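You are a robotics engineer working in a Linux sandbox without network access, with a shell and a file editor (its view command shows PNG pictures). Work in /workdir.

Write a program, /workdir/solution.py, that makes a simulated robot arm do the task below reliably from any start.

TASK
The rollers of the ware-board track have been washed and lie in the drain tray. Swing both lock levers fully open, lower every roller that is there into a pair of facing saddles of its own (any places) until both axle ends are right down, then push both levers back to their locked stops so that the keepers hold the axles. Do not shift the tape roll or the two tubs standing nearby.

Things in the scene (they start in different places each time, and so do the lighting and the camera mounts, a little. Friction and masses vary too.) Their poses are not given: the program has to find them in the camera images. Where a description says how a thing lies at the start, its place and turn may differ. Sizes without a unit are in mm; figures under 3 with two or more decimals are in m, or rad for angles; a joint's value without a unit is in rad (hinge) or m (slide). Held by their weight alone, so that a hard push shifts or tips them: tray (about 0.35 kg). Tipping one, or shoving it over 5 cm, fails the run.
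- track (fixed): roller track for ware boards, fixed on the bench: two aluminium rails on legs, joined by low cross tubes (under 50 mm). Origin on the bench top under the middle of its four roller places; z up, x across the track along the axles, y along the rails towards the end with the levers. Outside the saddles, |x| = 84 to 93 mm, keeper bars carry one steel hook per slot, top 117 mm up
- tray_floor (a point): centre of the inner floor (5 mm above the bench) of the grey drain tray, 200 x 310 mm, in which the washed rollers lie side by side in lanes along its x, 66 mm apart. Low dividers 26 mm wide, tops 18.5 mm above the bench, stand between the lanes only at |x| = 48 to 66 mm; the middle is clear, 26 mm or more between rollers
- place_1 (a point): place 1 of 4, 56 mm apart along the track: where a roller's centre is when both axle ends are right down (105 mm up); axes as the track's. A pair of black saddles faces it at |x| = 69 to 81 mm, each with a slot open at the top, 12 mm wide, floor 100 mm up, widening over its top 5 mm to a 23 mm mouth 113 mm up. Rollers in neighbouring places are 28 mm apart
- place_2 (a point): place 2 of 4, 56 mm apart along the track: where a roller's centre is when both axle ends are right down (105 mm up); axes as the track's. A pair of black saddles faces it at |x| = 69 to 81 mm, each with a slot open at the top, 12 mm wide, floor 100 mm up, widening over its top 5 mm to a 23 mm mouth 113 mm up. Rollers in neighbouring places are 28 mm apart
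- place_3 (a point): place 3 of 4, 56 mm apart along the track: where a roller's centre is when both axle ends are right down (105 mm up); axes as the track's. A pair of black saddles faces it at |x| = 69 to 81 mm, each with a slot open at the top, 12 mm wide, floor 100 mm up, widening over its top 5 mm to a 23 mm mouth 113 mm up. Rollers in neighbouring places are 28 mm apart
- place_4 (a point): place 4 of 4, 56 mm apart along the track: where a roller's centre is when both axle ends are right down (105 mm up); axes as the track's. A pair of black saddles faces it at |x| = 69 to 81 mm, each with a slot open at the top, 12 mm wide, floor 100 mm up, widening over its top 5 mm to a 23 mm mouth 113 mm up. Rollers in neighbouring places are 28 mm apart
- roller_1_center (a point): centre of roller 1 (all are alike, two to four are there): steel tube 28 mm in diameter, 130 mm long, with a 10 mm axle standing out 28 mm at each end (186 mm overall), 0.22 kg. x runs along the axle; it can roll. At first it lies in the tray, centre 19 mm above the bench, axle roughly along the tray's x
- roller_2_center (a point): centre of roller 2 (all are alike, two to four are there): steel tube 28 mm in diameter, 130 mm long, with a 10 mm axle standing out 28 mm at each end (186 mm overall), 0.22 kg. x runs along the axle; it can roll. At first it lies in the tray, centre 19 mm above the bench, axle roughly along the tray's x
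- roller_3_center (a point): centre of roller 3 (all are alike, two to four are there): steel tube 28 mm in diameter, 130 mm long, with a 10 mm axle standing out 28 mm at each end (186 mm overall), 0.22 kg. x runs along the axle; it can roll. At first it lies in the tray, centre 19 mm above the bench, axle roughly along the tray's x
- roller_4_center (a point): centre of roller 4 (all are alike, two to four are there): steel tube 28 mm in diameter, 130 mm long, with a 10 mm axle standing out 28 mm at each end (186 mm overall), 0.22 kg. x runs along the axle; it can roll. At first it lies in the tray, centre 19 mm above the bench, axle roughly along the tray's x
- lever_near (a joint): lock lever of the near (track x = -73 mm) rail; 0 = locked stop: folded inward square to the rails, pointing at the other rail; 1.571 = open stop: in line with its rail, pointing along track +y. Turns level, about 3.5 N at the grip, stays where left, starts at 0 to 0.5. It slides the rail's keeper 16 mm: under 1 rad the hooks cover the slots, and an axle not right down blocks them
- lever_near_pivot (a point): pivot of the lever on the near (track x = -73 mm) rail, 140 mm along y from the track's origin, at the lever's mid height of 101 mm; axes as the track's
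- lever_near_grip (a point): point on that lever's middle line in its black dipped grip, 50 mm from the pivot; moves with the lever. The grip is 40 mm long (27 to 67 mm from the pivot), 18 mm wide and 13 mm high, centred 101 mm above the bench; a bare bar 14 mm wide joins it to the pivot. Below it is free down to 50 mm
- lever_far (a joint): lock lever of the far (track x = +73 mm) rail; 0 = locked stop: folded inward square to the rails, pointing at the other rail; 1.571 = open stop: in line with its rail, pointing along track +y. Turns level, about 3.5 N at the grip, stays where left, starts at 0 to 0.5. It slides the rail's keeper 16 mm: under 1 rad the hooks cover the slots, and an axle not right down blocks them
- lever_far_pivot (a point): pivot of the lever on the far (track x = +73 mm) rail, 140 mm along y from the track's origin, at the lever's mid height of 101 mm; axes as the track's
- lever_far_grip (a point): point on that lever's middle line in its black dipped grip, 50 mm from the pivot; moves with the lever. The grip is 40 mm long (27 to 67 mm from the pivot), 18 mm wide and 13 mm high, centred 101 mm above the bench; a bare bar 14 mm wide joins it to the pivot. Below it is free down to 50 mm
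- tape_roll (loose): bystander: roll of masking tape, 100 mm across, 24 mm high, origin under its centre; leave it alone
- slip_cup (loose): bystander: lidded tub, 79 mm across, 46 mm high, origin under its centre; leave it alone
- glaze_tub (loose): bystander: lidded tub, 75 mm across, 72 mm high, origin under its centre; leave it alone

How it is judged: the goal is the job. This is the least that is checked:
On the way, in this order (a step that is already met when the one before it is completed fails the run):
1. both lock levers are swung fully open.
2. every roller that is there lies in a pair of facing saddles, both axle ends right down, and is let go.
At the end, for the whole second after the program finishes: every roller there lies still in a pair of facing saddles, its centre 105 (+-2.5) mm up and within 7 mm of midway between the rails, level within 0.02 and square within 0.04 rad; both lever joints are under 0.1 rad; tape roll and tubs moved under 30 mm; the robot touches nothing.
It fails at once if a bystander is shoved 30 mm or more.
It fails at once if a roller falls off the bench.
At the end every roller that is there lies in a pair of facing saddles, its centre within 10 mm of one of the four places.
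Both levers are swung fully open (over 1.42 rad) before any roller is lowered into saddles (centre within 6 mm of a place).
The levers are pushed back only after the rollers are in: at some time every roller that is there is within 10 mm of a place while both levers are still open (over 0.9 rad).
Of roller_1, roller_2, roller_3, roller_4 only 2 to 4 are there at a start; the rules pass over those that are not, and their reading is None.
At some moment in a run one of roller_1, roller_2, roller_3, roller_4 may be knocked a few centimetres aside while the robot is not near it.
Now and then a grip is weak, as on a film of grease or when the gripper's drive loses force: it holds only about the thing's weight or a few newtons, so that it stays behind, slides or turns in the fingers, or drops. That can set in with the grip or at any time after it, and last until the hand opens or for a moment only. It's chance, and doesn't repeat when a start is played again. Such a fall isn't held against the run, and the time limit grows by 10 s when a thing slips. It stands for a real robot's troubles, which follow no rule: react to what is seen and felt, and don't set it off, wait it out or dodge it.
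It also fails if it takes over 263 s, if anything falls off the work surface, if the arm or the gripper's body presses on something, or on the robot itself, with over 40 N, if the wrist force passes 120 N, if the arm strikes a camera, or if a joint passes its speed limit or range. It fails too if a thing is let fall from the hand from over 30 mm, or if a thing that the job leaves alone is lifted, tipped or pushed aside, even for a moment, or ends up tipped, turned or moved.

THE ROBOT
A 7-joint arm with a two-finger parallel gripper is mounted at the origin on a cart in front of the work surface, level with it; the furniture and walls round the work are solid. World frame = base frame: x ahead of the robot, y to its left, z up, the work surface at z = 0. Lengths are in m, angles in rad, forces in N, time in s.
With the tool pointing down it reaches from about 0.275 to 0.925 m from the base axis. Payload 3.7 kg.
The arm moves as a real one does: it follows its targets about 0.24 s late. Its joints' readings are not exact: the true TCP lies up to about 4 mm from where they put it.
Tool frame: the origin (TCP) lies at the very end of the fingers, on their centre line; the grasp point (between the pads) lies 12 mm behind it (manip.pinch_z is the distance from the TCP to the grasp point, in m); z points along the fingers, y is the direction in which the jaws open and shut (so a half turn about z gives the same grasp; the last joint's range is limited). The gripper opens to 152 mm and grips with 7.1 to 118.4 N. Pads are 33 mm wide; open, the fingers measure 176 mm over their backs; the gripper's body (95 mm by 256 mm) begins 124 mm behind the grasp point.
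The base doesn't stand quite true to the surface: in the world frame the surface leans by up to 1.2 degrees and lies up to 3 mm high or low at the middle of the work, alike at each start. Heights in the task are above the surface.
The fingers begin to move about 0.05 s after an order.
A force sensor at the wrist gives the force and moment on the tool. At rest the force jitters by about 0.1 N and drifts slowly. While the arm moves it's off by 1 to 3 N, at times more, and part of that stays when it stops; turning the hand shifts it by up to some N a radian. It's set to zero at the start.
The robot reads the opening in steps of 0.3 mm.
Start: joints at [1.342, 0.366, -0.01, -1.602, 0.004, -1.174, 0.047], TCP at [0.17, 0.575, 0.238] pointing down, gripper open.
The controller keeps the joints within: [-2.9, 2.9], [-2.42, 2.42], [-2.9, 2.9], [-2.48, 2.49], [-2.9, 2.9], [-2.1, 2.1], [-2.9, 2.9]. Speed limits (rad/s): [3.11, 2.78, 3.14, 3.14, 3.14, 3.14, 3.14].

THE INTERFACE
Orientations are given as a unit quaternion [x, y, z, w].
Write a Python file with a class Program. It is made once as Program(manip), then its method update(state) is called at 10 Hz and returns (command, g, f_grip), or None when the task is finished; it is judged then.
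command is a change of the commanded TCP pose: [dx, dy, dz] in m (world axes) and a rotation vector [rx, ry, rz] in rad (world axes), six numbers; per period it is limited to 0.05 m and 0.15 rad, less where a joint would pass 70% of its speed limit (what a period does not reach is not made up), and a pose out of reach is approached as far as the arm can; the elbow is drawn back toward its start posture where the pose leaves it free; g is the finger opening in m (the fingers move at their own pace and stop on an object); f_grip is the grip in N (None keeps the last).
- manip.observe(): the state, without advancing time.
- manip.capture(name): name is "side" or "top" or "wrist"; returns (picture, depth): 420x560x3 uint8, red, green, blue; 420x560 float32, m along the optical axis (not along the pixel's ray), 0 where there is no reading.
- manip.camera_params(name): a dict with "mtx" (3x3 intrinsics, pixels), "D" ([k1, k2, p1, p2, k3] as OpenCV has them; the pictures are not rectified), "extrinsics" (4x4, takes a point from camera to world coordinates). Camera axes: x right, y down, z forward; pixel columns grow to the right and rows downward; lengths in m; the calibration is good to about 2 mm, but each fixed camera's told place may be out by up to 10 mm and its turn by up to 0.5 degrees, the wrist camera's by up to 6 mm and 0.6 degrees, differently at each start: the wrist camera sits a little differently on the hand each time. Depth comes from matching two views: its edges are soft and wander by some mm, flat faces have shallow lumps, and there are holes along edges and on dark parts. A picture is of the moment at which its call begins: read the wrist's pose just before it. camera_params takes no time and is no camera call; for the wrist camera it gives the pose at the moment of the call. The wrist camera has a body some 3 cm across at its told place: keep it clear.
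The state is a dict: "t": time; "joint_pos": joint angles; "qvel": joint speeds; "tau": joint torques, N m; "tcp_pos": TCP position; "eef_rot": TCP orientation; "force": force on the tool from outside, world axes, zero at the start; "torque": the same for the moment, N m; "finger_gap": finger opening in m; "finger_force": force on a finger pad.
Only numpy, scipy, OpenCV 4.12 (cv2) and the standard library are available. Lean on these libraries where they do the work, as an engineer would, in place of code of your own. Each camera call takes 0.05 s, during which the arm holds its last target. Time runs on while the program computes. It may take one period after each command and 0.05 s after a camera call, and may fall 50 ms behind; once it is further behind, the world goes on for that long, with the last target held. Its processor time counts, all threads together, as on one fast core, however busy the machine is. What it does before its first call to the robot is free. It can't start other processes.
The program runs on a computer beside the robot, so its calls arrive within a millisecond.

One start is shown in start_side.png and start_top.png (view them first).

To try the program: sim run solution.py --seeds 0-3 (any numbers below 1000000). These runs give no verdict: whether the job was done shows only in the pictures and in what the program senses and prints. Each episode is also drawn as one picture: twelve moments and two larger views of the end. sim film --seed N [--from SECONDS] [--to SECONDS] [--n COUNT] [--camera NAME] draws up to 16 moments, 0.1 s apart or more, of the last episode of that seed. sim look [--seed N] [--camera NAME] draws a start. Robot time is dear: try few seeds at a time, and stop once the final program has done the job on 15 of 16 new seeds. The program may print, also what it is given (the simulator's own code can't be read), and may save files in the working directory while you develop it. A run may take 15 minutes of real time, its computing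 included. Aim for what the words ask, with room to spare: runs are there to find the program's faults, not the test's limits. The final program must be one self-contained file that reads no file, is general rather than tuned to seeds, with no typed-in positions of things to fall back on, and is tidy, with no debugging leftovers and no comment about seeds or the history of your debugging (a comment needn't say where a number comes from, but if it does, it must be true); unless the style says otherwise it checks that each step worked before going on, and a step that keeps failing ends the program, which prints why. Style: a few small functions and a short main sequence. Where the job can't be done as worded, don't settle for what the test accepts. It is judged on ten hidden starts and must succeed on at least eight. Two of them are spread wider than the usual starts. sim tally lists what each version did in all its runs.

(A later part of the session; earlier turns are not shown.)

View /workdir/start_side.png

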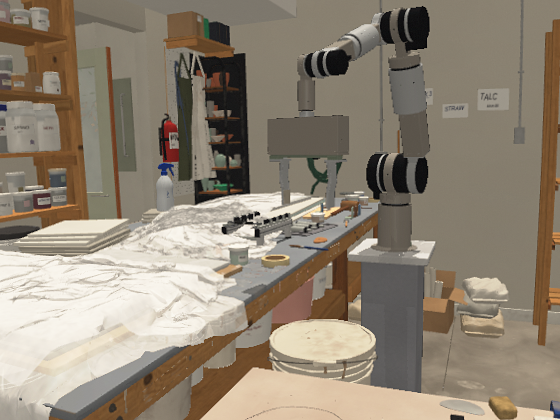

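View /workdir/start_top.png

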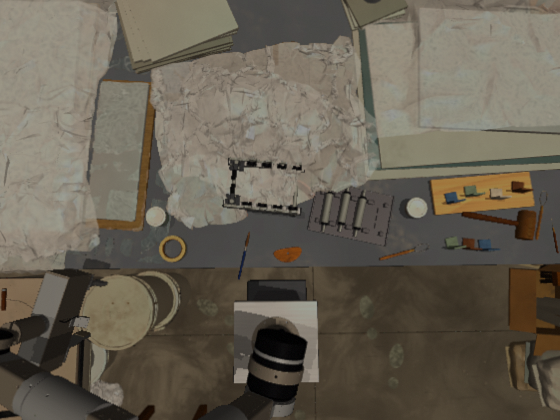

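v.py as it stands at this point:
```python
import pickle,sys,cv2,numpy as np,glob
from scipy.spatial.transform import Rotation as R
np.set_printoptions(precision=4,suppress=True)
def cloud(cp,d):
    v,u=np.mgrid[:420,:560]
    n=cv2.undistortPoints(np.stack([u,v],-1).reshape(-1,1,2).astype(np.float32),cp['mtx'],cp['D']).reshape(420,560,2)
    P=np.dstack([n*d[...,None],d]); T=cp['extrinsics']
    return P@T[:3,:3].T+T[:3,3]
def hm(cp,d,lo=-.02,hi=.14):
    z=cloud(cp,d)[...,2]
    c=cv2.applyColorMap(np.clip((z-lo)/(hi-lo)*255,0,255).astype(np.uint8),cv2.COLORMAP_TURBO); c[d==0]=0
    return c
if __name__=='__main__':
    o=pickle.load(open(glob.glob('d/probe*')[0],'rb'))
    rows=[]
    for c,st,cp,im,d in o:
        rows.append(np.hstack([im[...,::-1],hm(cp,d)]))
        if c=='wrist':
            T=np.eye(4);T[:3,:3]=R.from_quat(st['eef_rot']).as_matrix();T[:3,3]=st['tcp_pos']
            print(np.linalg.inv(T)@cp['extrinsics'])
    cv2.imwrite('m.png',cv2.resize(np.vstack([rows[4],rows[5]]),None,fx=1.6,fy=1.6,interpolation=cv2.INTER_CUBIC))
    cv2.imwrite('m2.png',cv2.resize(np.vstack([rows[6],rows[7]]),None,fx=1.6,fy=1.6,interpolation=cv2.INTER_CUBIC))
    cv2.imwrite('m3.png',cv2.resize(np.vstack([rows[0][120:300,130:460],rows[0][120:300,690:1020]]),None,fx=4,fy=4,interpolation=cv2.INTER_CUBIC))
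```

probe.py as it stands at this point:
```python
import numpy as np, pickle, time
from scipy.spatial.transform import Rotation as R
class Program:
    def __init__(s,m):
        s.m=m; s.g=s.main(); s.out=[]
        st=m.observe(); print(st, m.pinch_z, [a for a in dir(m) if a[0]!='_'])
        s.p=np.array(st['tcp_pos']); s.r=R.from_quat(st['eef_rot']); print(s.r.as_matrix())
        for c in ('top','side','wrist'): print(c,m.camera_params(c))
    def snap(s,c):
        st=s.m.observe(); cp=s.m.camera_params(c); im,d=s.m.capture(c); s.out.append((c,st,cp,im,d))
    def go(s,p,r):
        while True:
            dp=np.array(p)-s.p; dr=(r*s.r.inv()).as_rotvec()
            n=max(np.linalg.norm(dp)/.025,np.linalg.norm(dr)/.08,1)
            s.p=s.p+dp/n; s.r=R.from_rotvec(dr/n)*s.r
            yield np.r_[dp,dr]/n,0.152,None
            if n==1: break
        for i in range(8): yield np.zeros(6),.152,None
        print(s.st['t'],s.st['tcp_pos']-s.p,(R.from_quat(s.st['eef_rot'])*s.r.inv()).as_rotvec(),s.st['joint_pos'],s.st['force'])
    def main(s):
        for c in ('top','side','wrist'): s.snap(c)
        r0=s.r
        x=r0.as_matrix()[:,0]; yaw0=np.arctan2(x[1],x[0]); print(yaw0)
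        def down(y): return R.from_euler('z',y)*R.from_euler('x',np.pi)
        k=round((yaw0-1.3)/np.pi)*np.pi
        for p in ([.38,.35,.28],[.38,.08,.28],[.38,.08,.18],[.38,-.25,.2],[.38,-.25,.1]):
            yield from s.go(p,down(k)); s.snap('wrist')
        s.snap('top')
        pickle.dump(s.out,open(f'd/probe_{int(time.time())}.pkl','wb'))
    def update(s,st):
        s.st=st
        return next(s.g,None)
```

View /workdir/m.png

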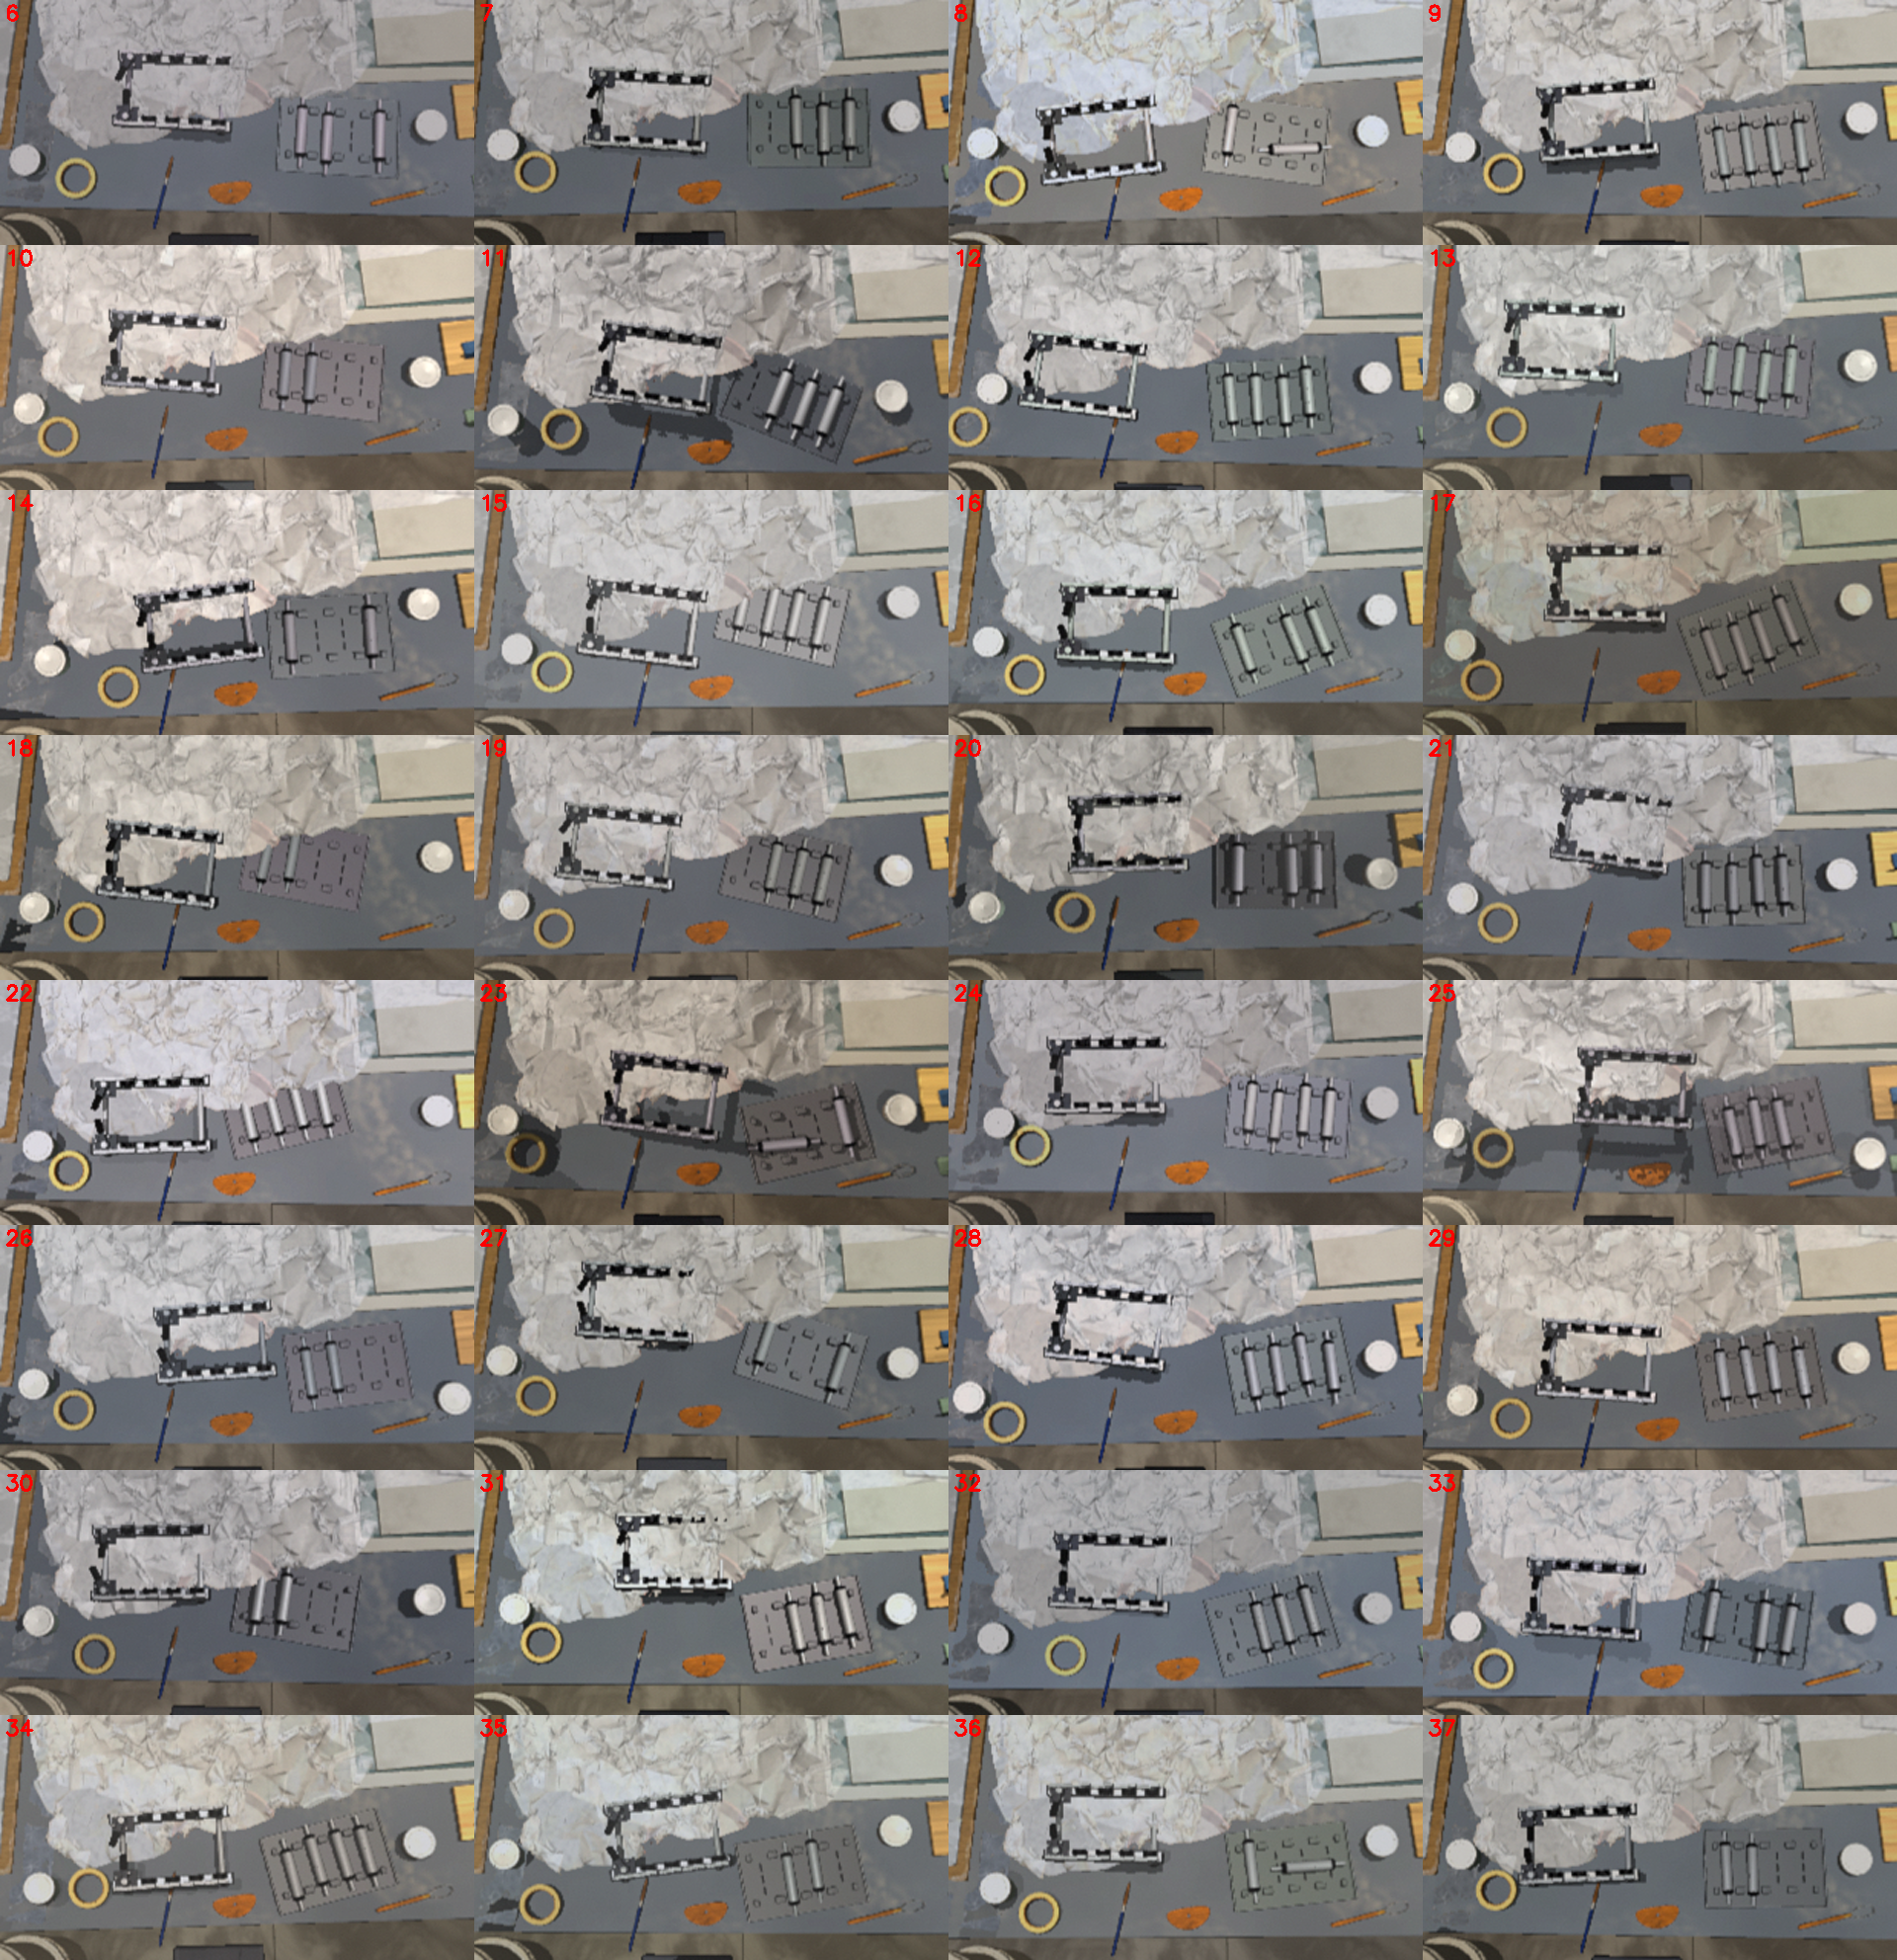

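```bash
cd /workdir; cat > probe_top.py <<'E'
import pickle
class Program:
    def __init__(s,m):
        cp=m.camera_params('top'); im,d=m.capture('top')
        pickle.dump((cp,im,d),open('d/top_SEED.pkl','wb'))
    def update(s,st): return None
E
for s in 0 8 11 14 15 18 20 21 22 23 25 27 31 36; do sed "s/SEED/$s/" probe_top.py > pt.py; sim run pt.py --seeds $s | head -1; done
python3 - <<'E'
s=open('probe.py').read()
s=s.replace("""for p in ([.38,.35,.28],[.38,.08,.28],[.38,.08,.18],[.38,-.25,.2],[.38,-.25,.1]):
            yield from s.go(p,down(k)); s.snap('wrist')""","""for p,y,g in (([.48,.08,.18],0,.152),([.48,.08,.18],0,.0),([.48,.08,.18],0,.044),([.52,.02,.18],1.57,.152),([.52,.12,.18],-1.57,.152),([.38,-.28,.16],0,.152)):
            s.gap=g; yield from s.go(p,down(k+y)); s.snap('wrist')""").replace("0.152,None","s.gap,None").replace("np.zeros(6),.152","np.zeros(6),s.gap").replace("range(8)","range(12)").replace("probe_{int(time.time())}","w_SEED")
s=s.replace("; print(s.r.as_matrix())","").replace("print(st, m.pinch_z, [a for a in dir(m) if a[0]!='_'])","pass").replace("print(c,m.camera_params(c))","pass")
open('probe2.py','w').write(s)
E
for s in 8 31; do sed "s/SEED/$s/" probe2.py > pt.py; sim run pt.py --seeds $s; done
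```

```text
seed 0: ran (1.35 s)
seed 8: ran (1.35 s)
seed 11: ran (1.35 s)
seed 14: ran (1.35 s)
seed 15: ran (1.35 s)
seed 18: ran (1.35 s)
seed 20: ran (1.35 s)
seed 21: ran (1.35 s)
seed 22: ran (1.35 s)
seed 23: ran (1.35 s)
seed 25: ran (1.35 s)
seed 27: ran (1.35 s)
seed 31: ran (1.35 s)
seed 36: ran (1.35 s)
seed 8: ran (19.6 s)
  peaks (forces smoothed over 0.04 s; joint_speed as a share of its limit): {'wrist_N': 2.83, 'joint_speed': 0.41}
  printed:
    1.2841048780424411
    3.75 [0.00211424 0.00094034 0.00113534] [-5.94670701e-06 -3.04393941e-03  1.37965109e-04] [ 0.48419126  0.30048601 -0.31416963 -1.88041612  0.11009912 -0.97440852
      0.12137286] [ 0.11016874  0.5206185  -0.12533287]
    5.1 [0.00022009 0.00043688 0.00071391] [-6.92429627e-05 -1.40486142e-03 -4.13116199e-05] [ 0.4195583   0.27837637 -0.23250795 -1.8996044   0.07638288 -0.97073016
      0.15263684] [-0.01503811  0.64799855  0.05279329]
    6.45 [0.00021816 0.00043114 0.00071741] [-8.08291849e-05 -1.40870769e-03 -4.16820618e-05] [ 0.37788569  0.26650351 -0.18085372 -1.90968463  0.05705839 -0.96894825
      0.17106298] [-0.03480643  0.72380519  0.05150984]
    9.7 [0.00027108 0.00030324 0.00073144] [ 0.00080444 -0.00019436  0.00059187] [ 0.08525449  0.28270469  0.01397278 -1.87186852 -0.0037353  -0.98677638
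     -1.46986057] [ 0.00633861  0.26590467 -0.16110865]
    14.95 [9.93279827e-05 3.69094663e-04 7.67814664e-04] [-0.00133955  0.00063957 -0.0002915 ] [ 0.50120003  0.36924398 -0.28249658 -1.7804272   0.11776407 -1.00940901
      1.74413568] [ 0.44151829  0.84002172 -0.27030675]
    18.2 [0.00025    0.00045179 0.00054949] [ 0.00011841 -0.00098669  0.00097075] [-0.45420613  0.25769081 -0.13898412 -1.97456205  0.04550172 -0.911464
     -0.6174869 ] [-0.1050243   0.68674698 -0.03144108]
seed 8 drawn, picture: /workdir/pics/film_16_8.png
1 run
seed 31: ran (19.6 s)
  peaks (forces smoothed over 0.04 s; joint_speed as a share of its limit): {'wrist_N': 2.83, 'joint_speed': 0.41}
  printed:
    1.2841023552023183
    3.75 [0.00211081 0.00093686 0.00113034] [-1.48417551e-05 -3.03598998e-03  1.41411136e-04] [ 0.4841956   0.30049311 -0.31417526 -1.8804225   0.11009502 -0.9744051
      0.12137011] [ 0.06500617 -0.02019903  0.10752691]
    5.1 [0.00021769 0.00043664 0.00071252] [-7.13383212e-05 -1.40637821e-03 -3.21368806e-05] [ 0.41956121  0.2783731  -0.2325075  -1.89961291  0.07637935 -0.97072362
      0.15263247] [ 0.09917906 -0.26725754 -0.00843137]
    6.45 [0.0002164  0.00043531 0.00071676] [-8.11066075e-05 -1.40950187e-03 -2.95413328e-05] [ 0.37789382  0.2665016  -0.18085168 -1.90968887  0.05705693 -0.96894504
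      0.17106156] [ 0.1110344  -0.35235468  0.09338806]
    9.7 [0.00026688 0.00030605 0.00072927] [ 0.00080134 -0.00019286  0.00060414] [ 0.08526252  0.28270143  0.01397329 -1.87187948 -0.00373896 -0.98677048
     -1.46986227] [-0.29599792  0.02173584 -0.31936784]
    14.95 [9.77910492e-05 3.66087068e-04 7.69108220e-04] [-0.00134243  0.00063756 -0.00029072] [ 0.50120192  0.36923928 -0.28250065 -1.78043166  0.11776049 -1.00940803
      1.74413445] [-0.23309368 -0.25636839 -0.13719744]
    18.2 [0.00024393 0.00045341 0.00054583] [ 0.00012052 -0.00097882  0.00097569] [-0.45420438  0.2576919  -0.13898836 -1.97457193  0.04550007 -0.91146088
     -0.61749354] [-0.10887988 -0.14795458  0.00131956]
seed 31 drawn, picture: /workdir/pics/film_17_31.png
1 run
```

```bash
cd /workdir; cat > v2.py <<'E'
from v import *
def ortho(cp,im,d,x0,x1,y0,y1,res):
    pass
for s in (8,31):
    o=pickle.load(open(f'd/w_{s}.pkl','rb'))
    rows=[np.hstack([im[:300,:,::-1],hm(cp,d,-.01,.22 if i==1 else .13)[:300]]) for i,(c,st,cp,im,d) in enumerate(o[3:9])]
    cv2.imwrite(f'm{s}.png',cv2.resize(np.vstack([rows[i] for i in (1,3,4,5)]),None,fx=1.6,fy=1.6,interpolation=cv2.INTER_CUBIC))
E
python3 v2.py
```

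View /workdir/m8.png

View /workdir/m31.png

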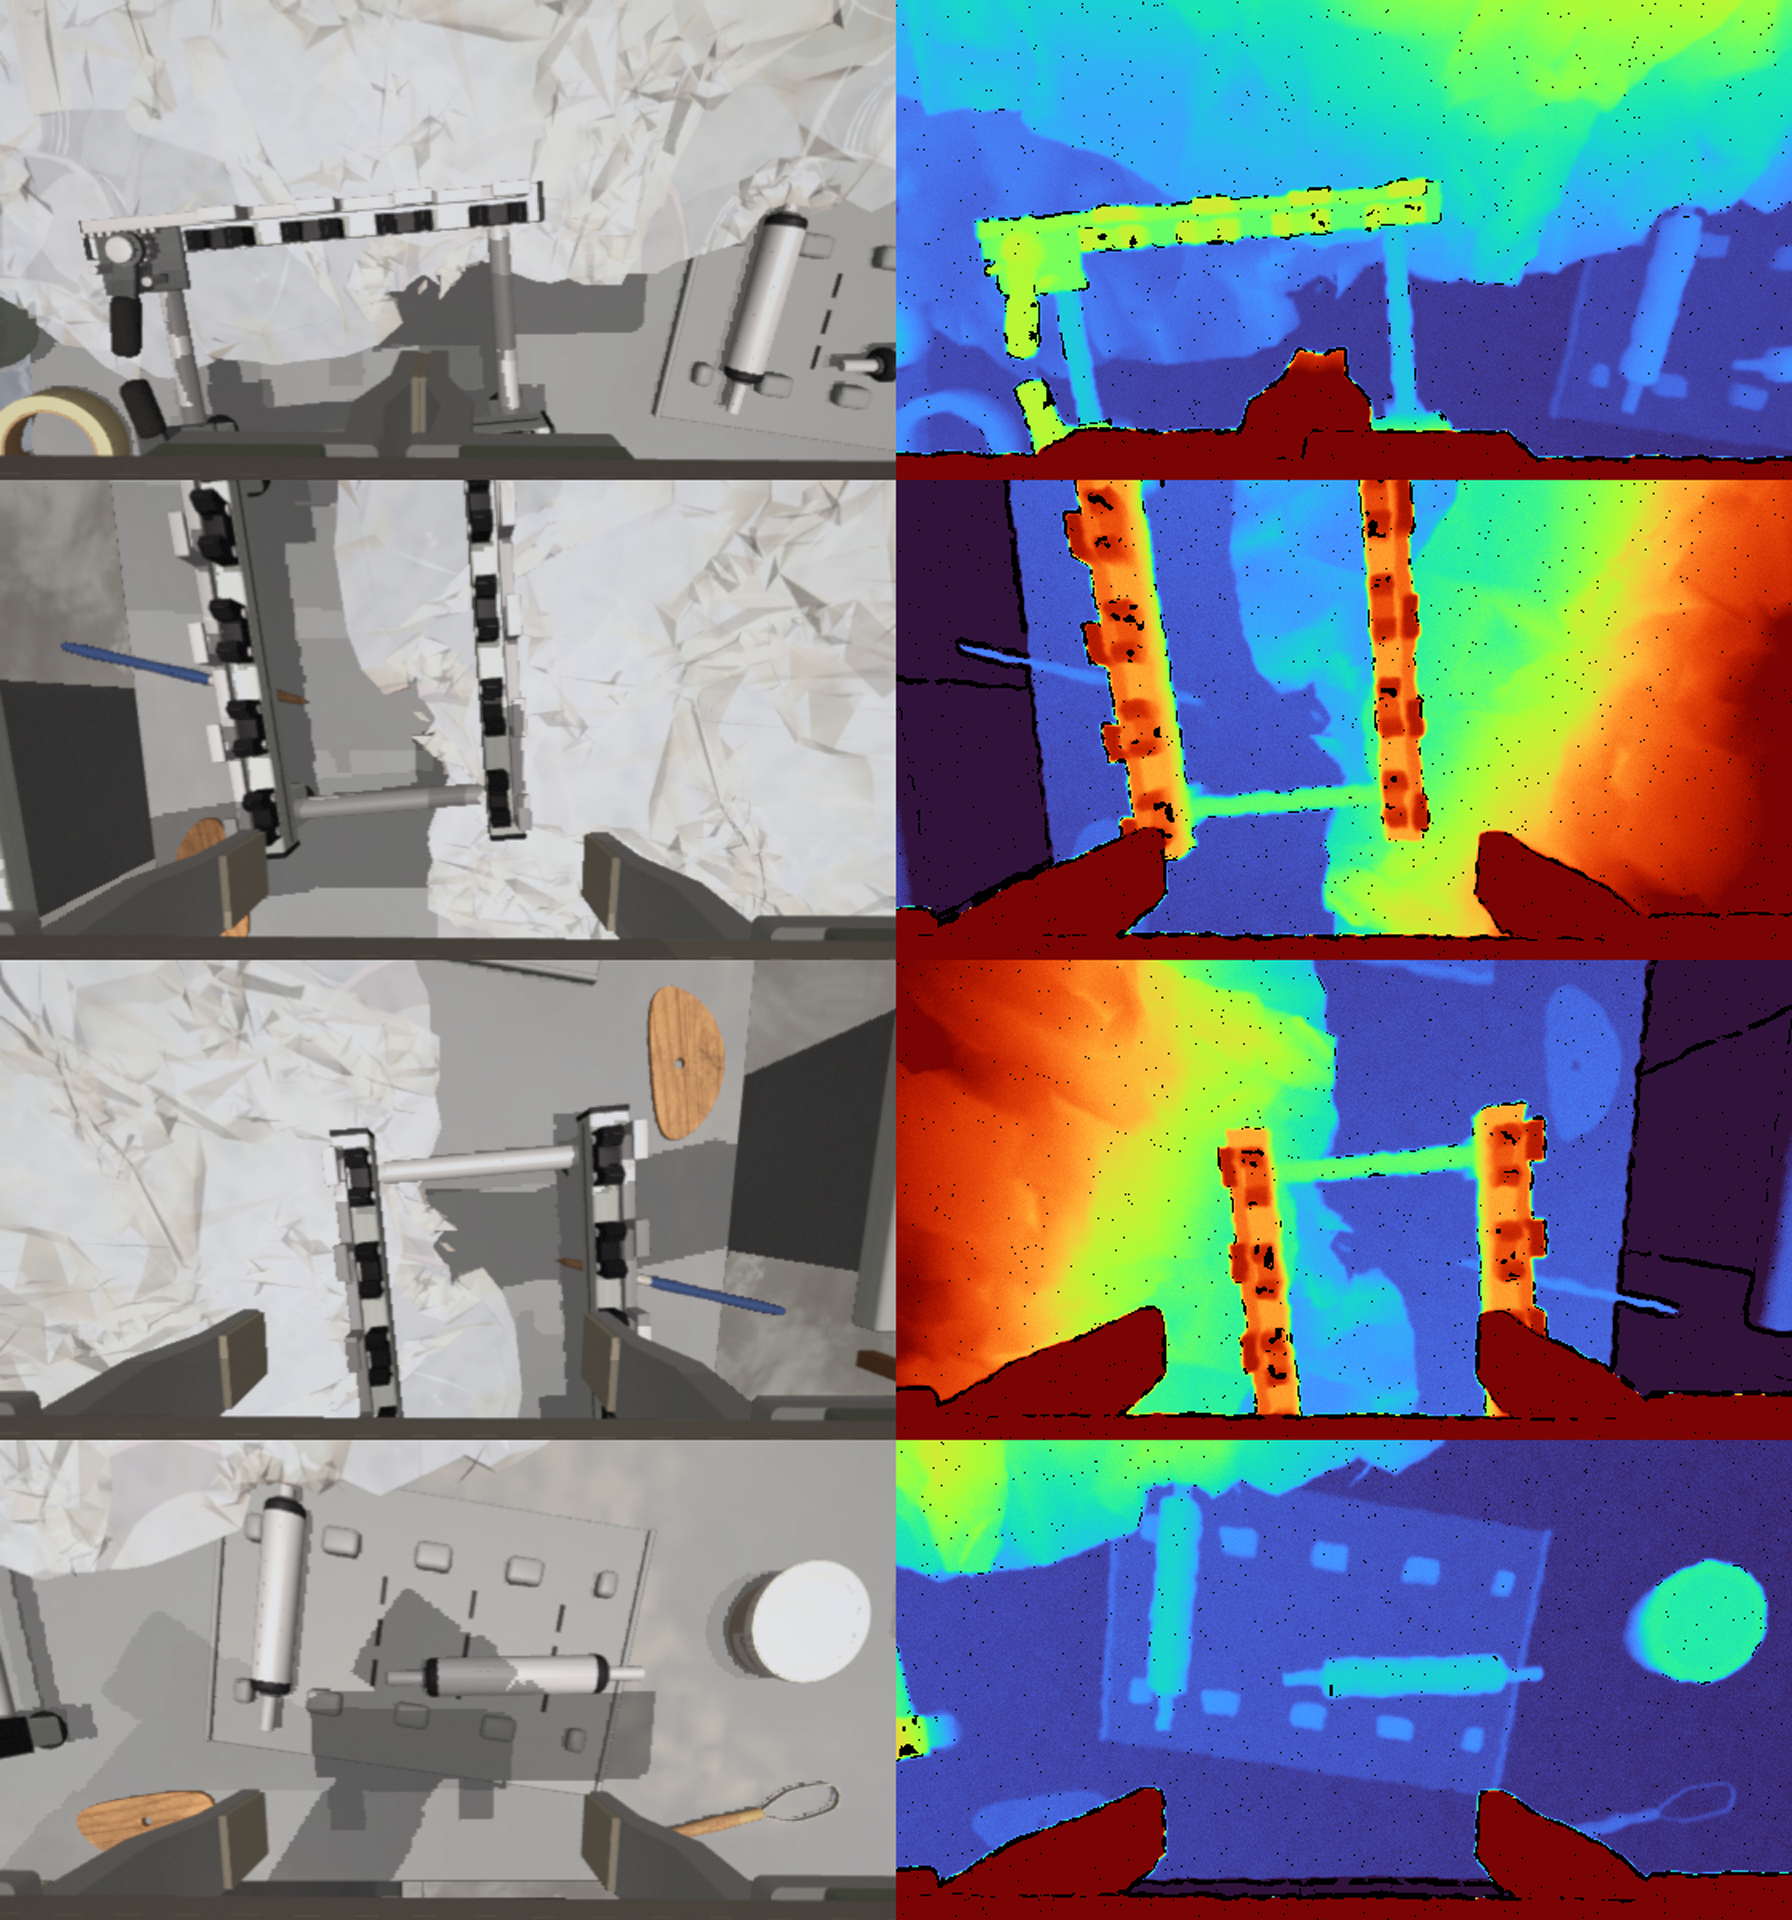

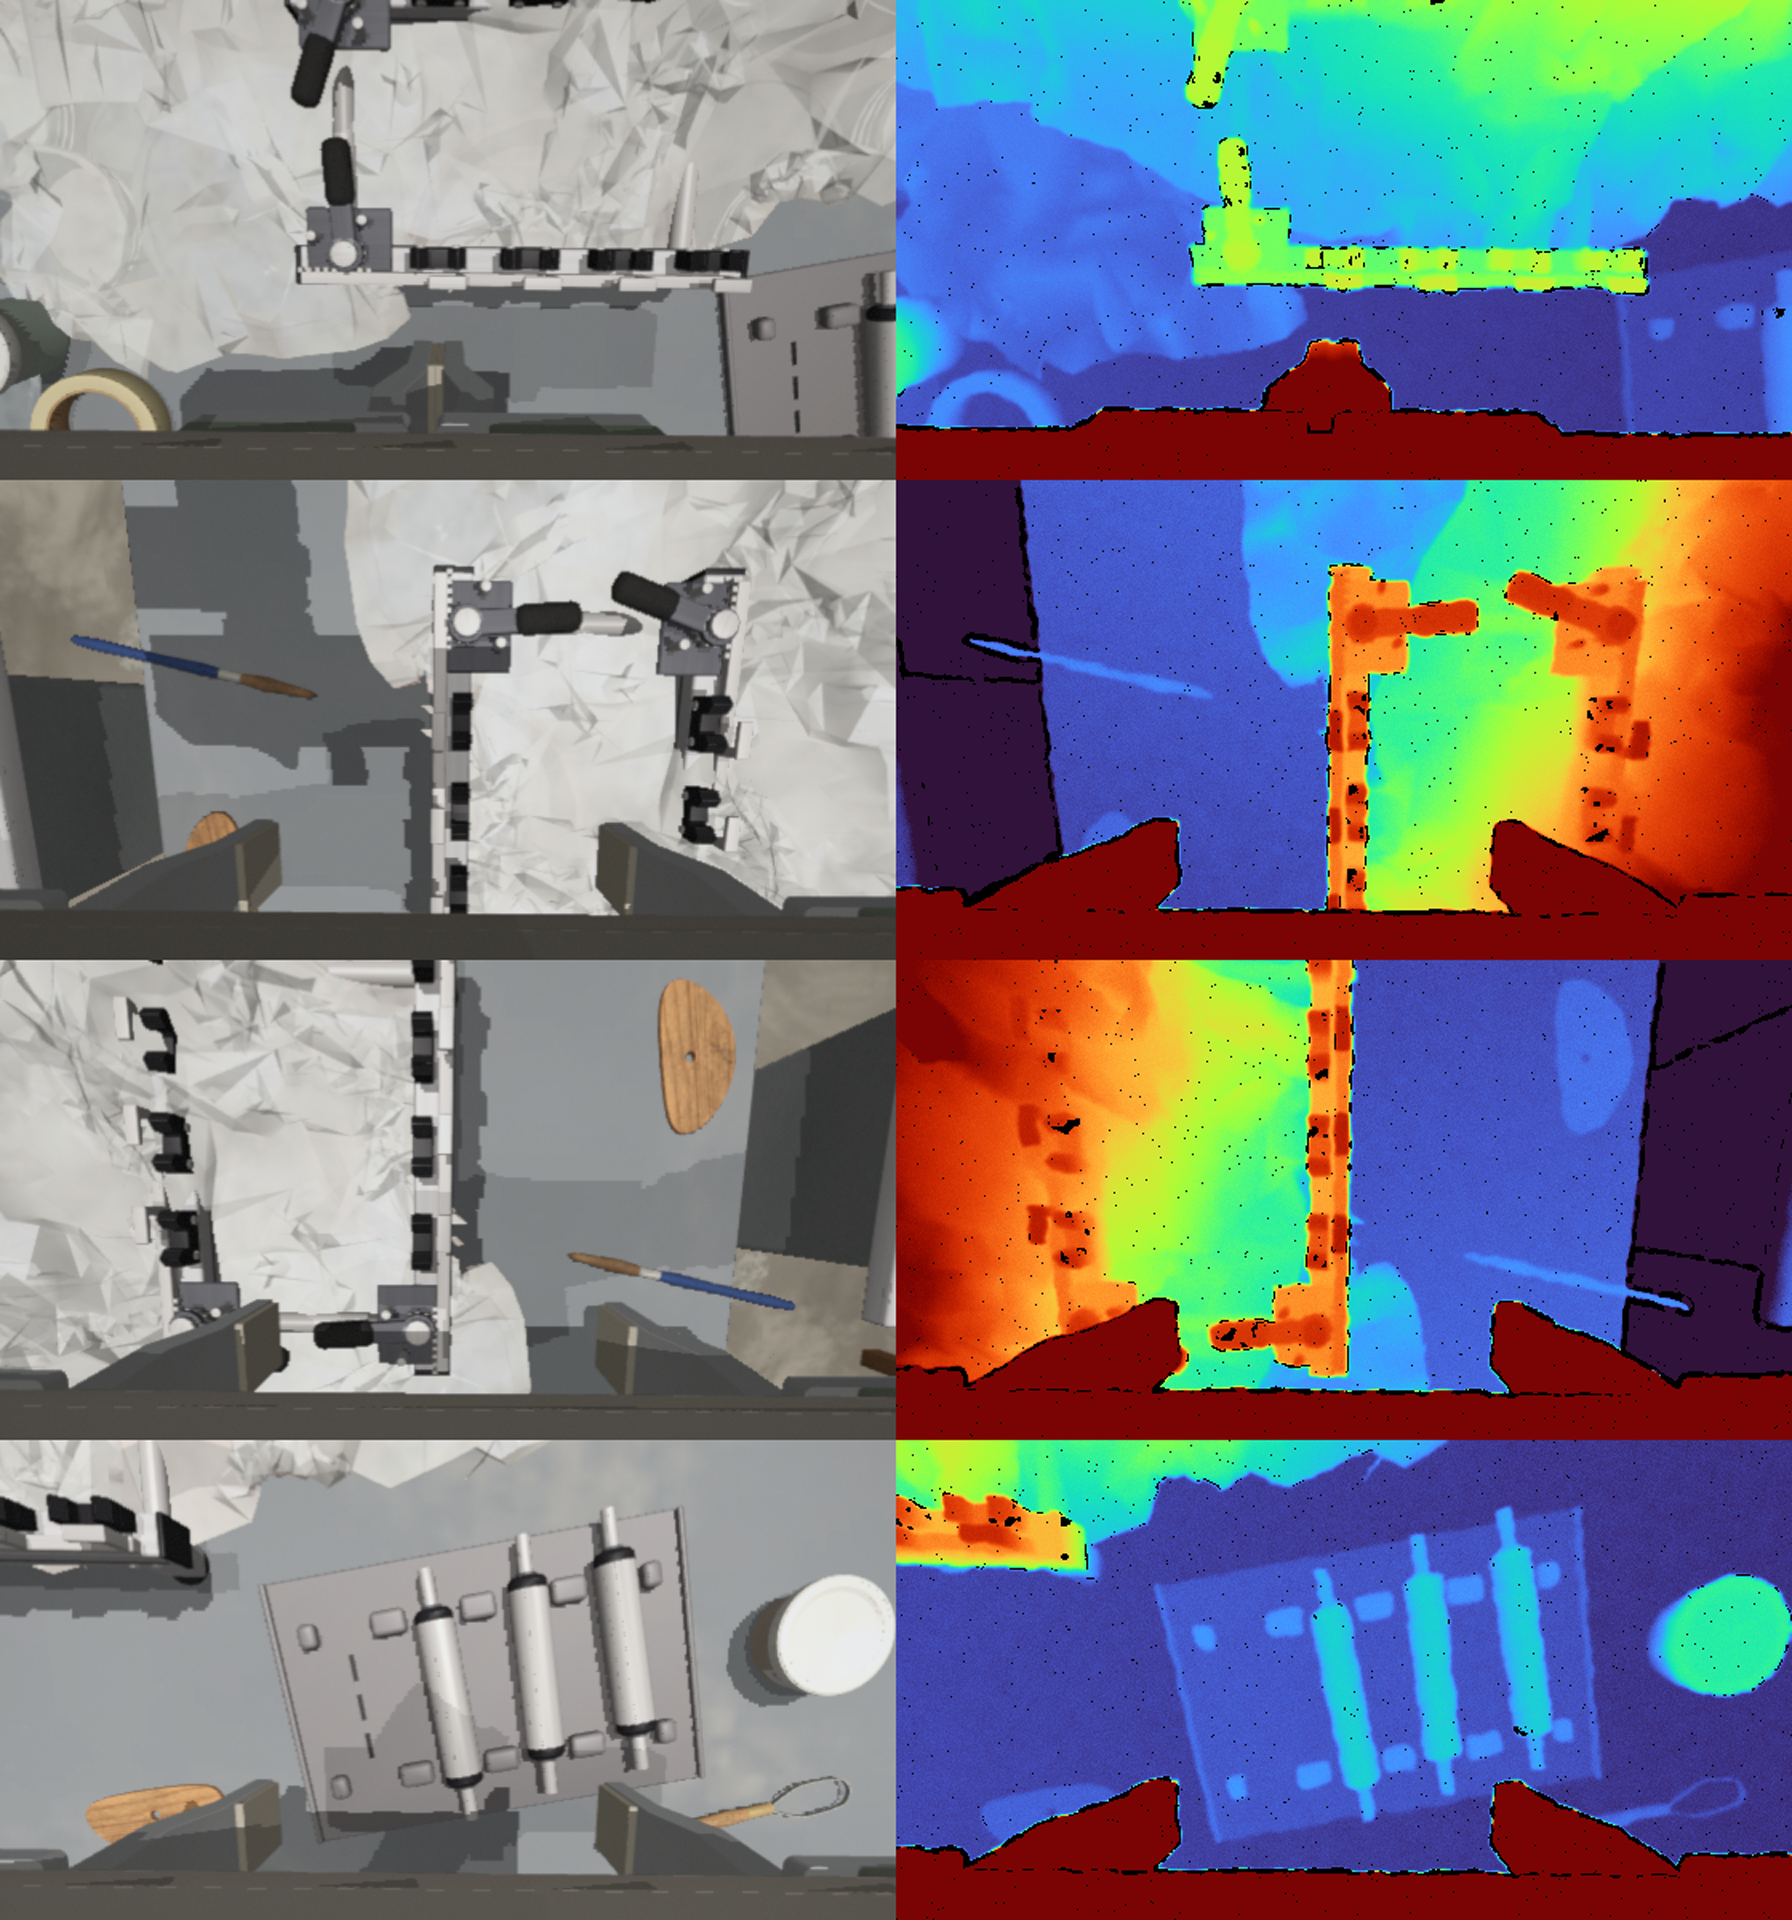

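```bash
cd /workdir; cat > v3.py <<'E'
from v import *
def plot(P,a,b,ra,rb,sc=5000,col=None):
    W=int((ra[1]-ra[0])*sc);H=int((rb[1]-rb[0])*sc); I=np.full((H,W,3),255,np.uint8)
    for t in np.arange(np.ceil(ra[0]*100),ra[1]*100): u=int((t/100-ra[0])*sc); cv2.line(I,(u,0),(u,H),(200,200,200) if t else (0,0,255)); cv2.putText(I,str(int(t)),(u,10),0,.35,(0,0,0))
    for t in np.arange(np.ceil(rb[0]*100),rb[1]*100): u=int((t/100-rb[0])*sc); cv2.line(I,(0,u),(W,u),(200,200,200) if t else (0,0,255)); cv2.putText(I,str(int(t)),(0,u),0,.35,(0,0,0))
    u=((P[:,a]-ra[0])*sc).astype(int);v=((P[:,b]-rb[0])*sc).astype(int);k=(u>=0)&(u<W-1)&(v>=0)&(v<H-1)
    for i in (0,1):
      for j in (0,1): I[v[k]+i,u[k]+j]=0 if col is None else col[k]
    return I
if __name__=='__main__':
  rows=[]
  for f,idx in (('w_8',(3,5)),('w_31',(3,5))):
    o=pickle.load(open(f'd/{f}.pkl','rb'))
    for i in idx:
        c,st,cp,im,d=o[i]
        P=R.from_quat(st['eef_rot']).inv().apply(cloud(cp,d)[d>0]-st['tcp_pos']); P=P[P[:,2]<.03]
        print(st['finger_gap'])
        col=cv2.applyColorMap(np.clip((P[:,2]+.06)/.07*255,0,255).astype(np.uint8),cv2.COLORMAP_TURBO)[:,0]
        rows.append(np.hstack([plot(P,1,2,(-.12,.12),(-.13,.02),3000,col),plot(P,0,2,(-.05,.07),(-.13,.02),3000,col),plot(P[P[:,2]>-.04],1,0,(-.11,.11),(-.075,.075),3000,col[P[:,2]>-.04])[:450]]))
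  cv2.imwrite('m.png',np.vstack(rows))
E
python3 v3.py
```

View /workdir/m.png

```text
0.15209999999999999
0.04409999999999999
0.15209999999999999
0.04409999999999999
```

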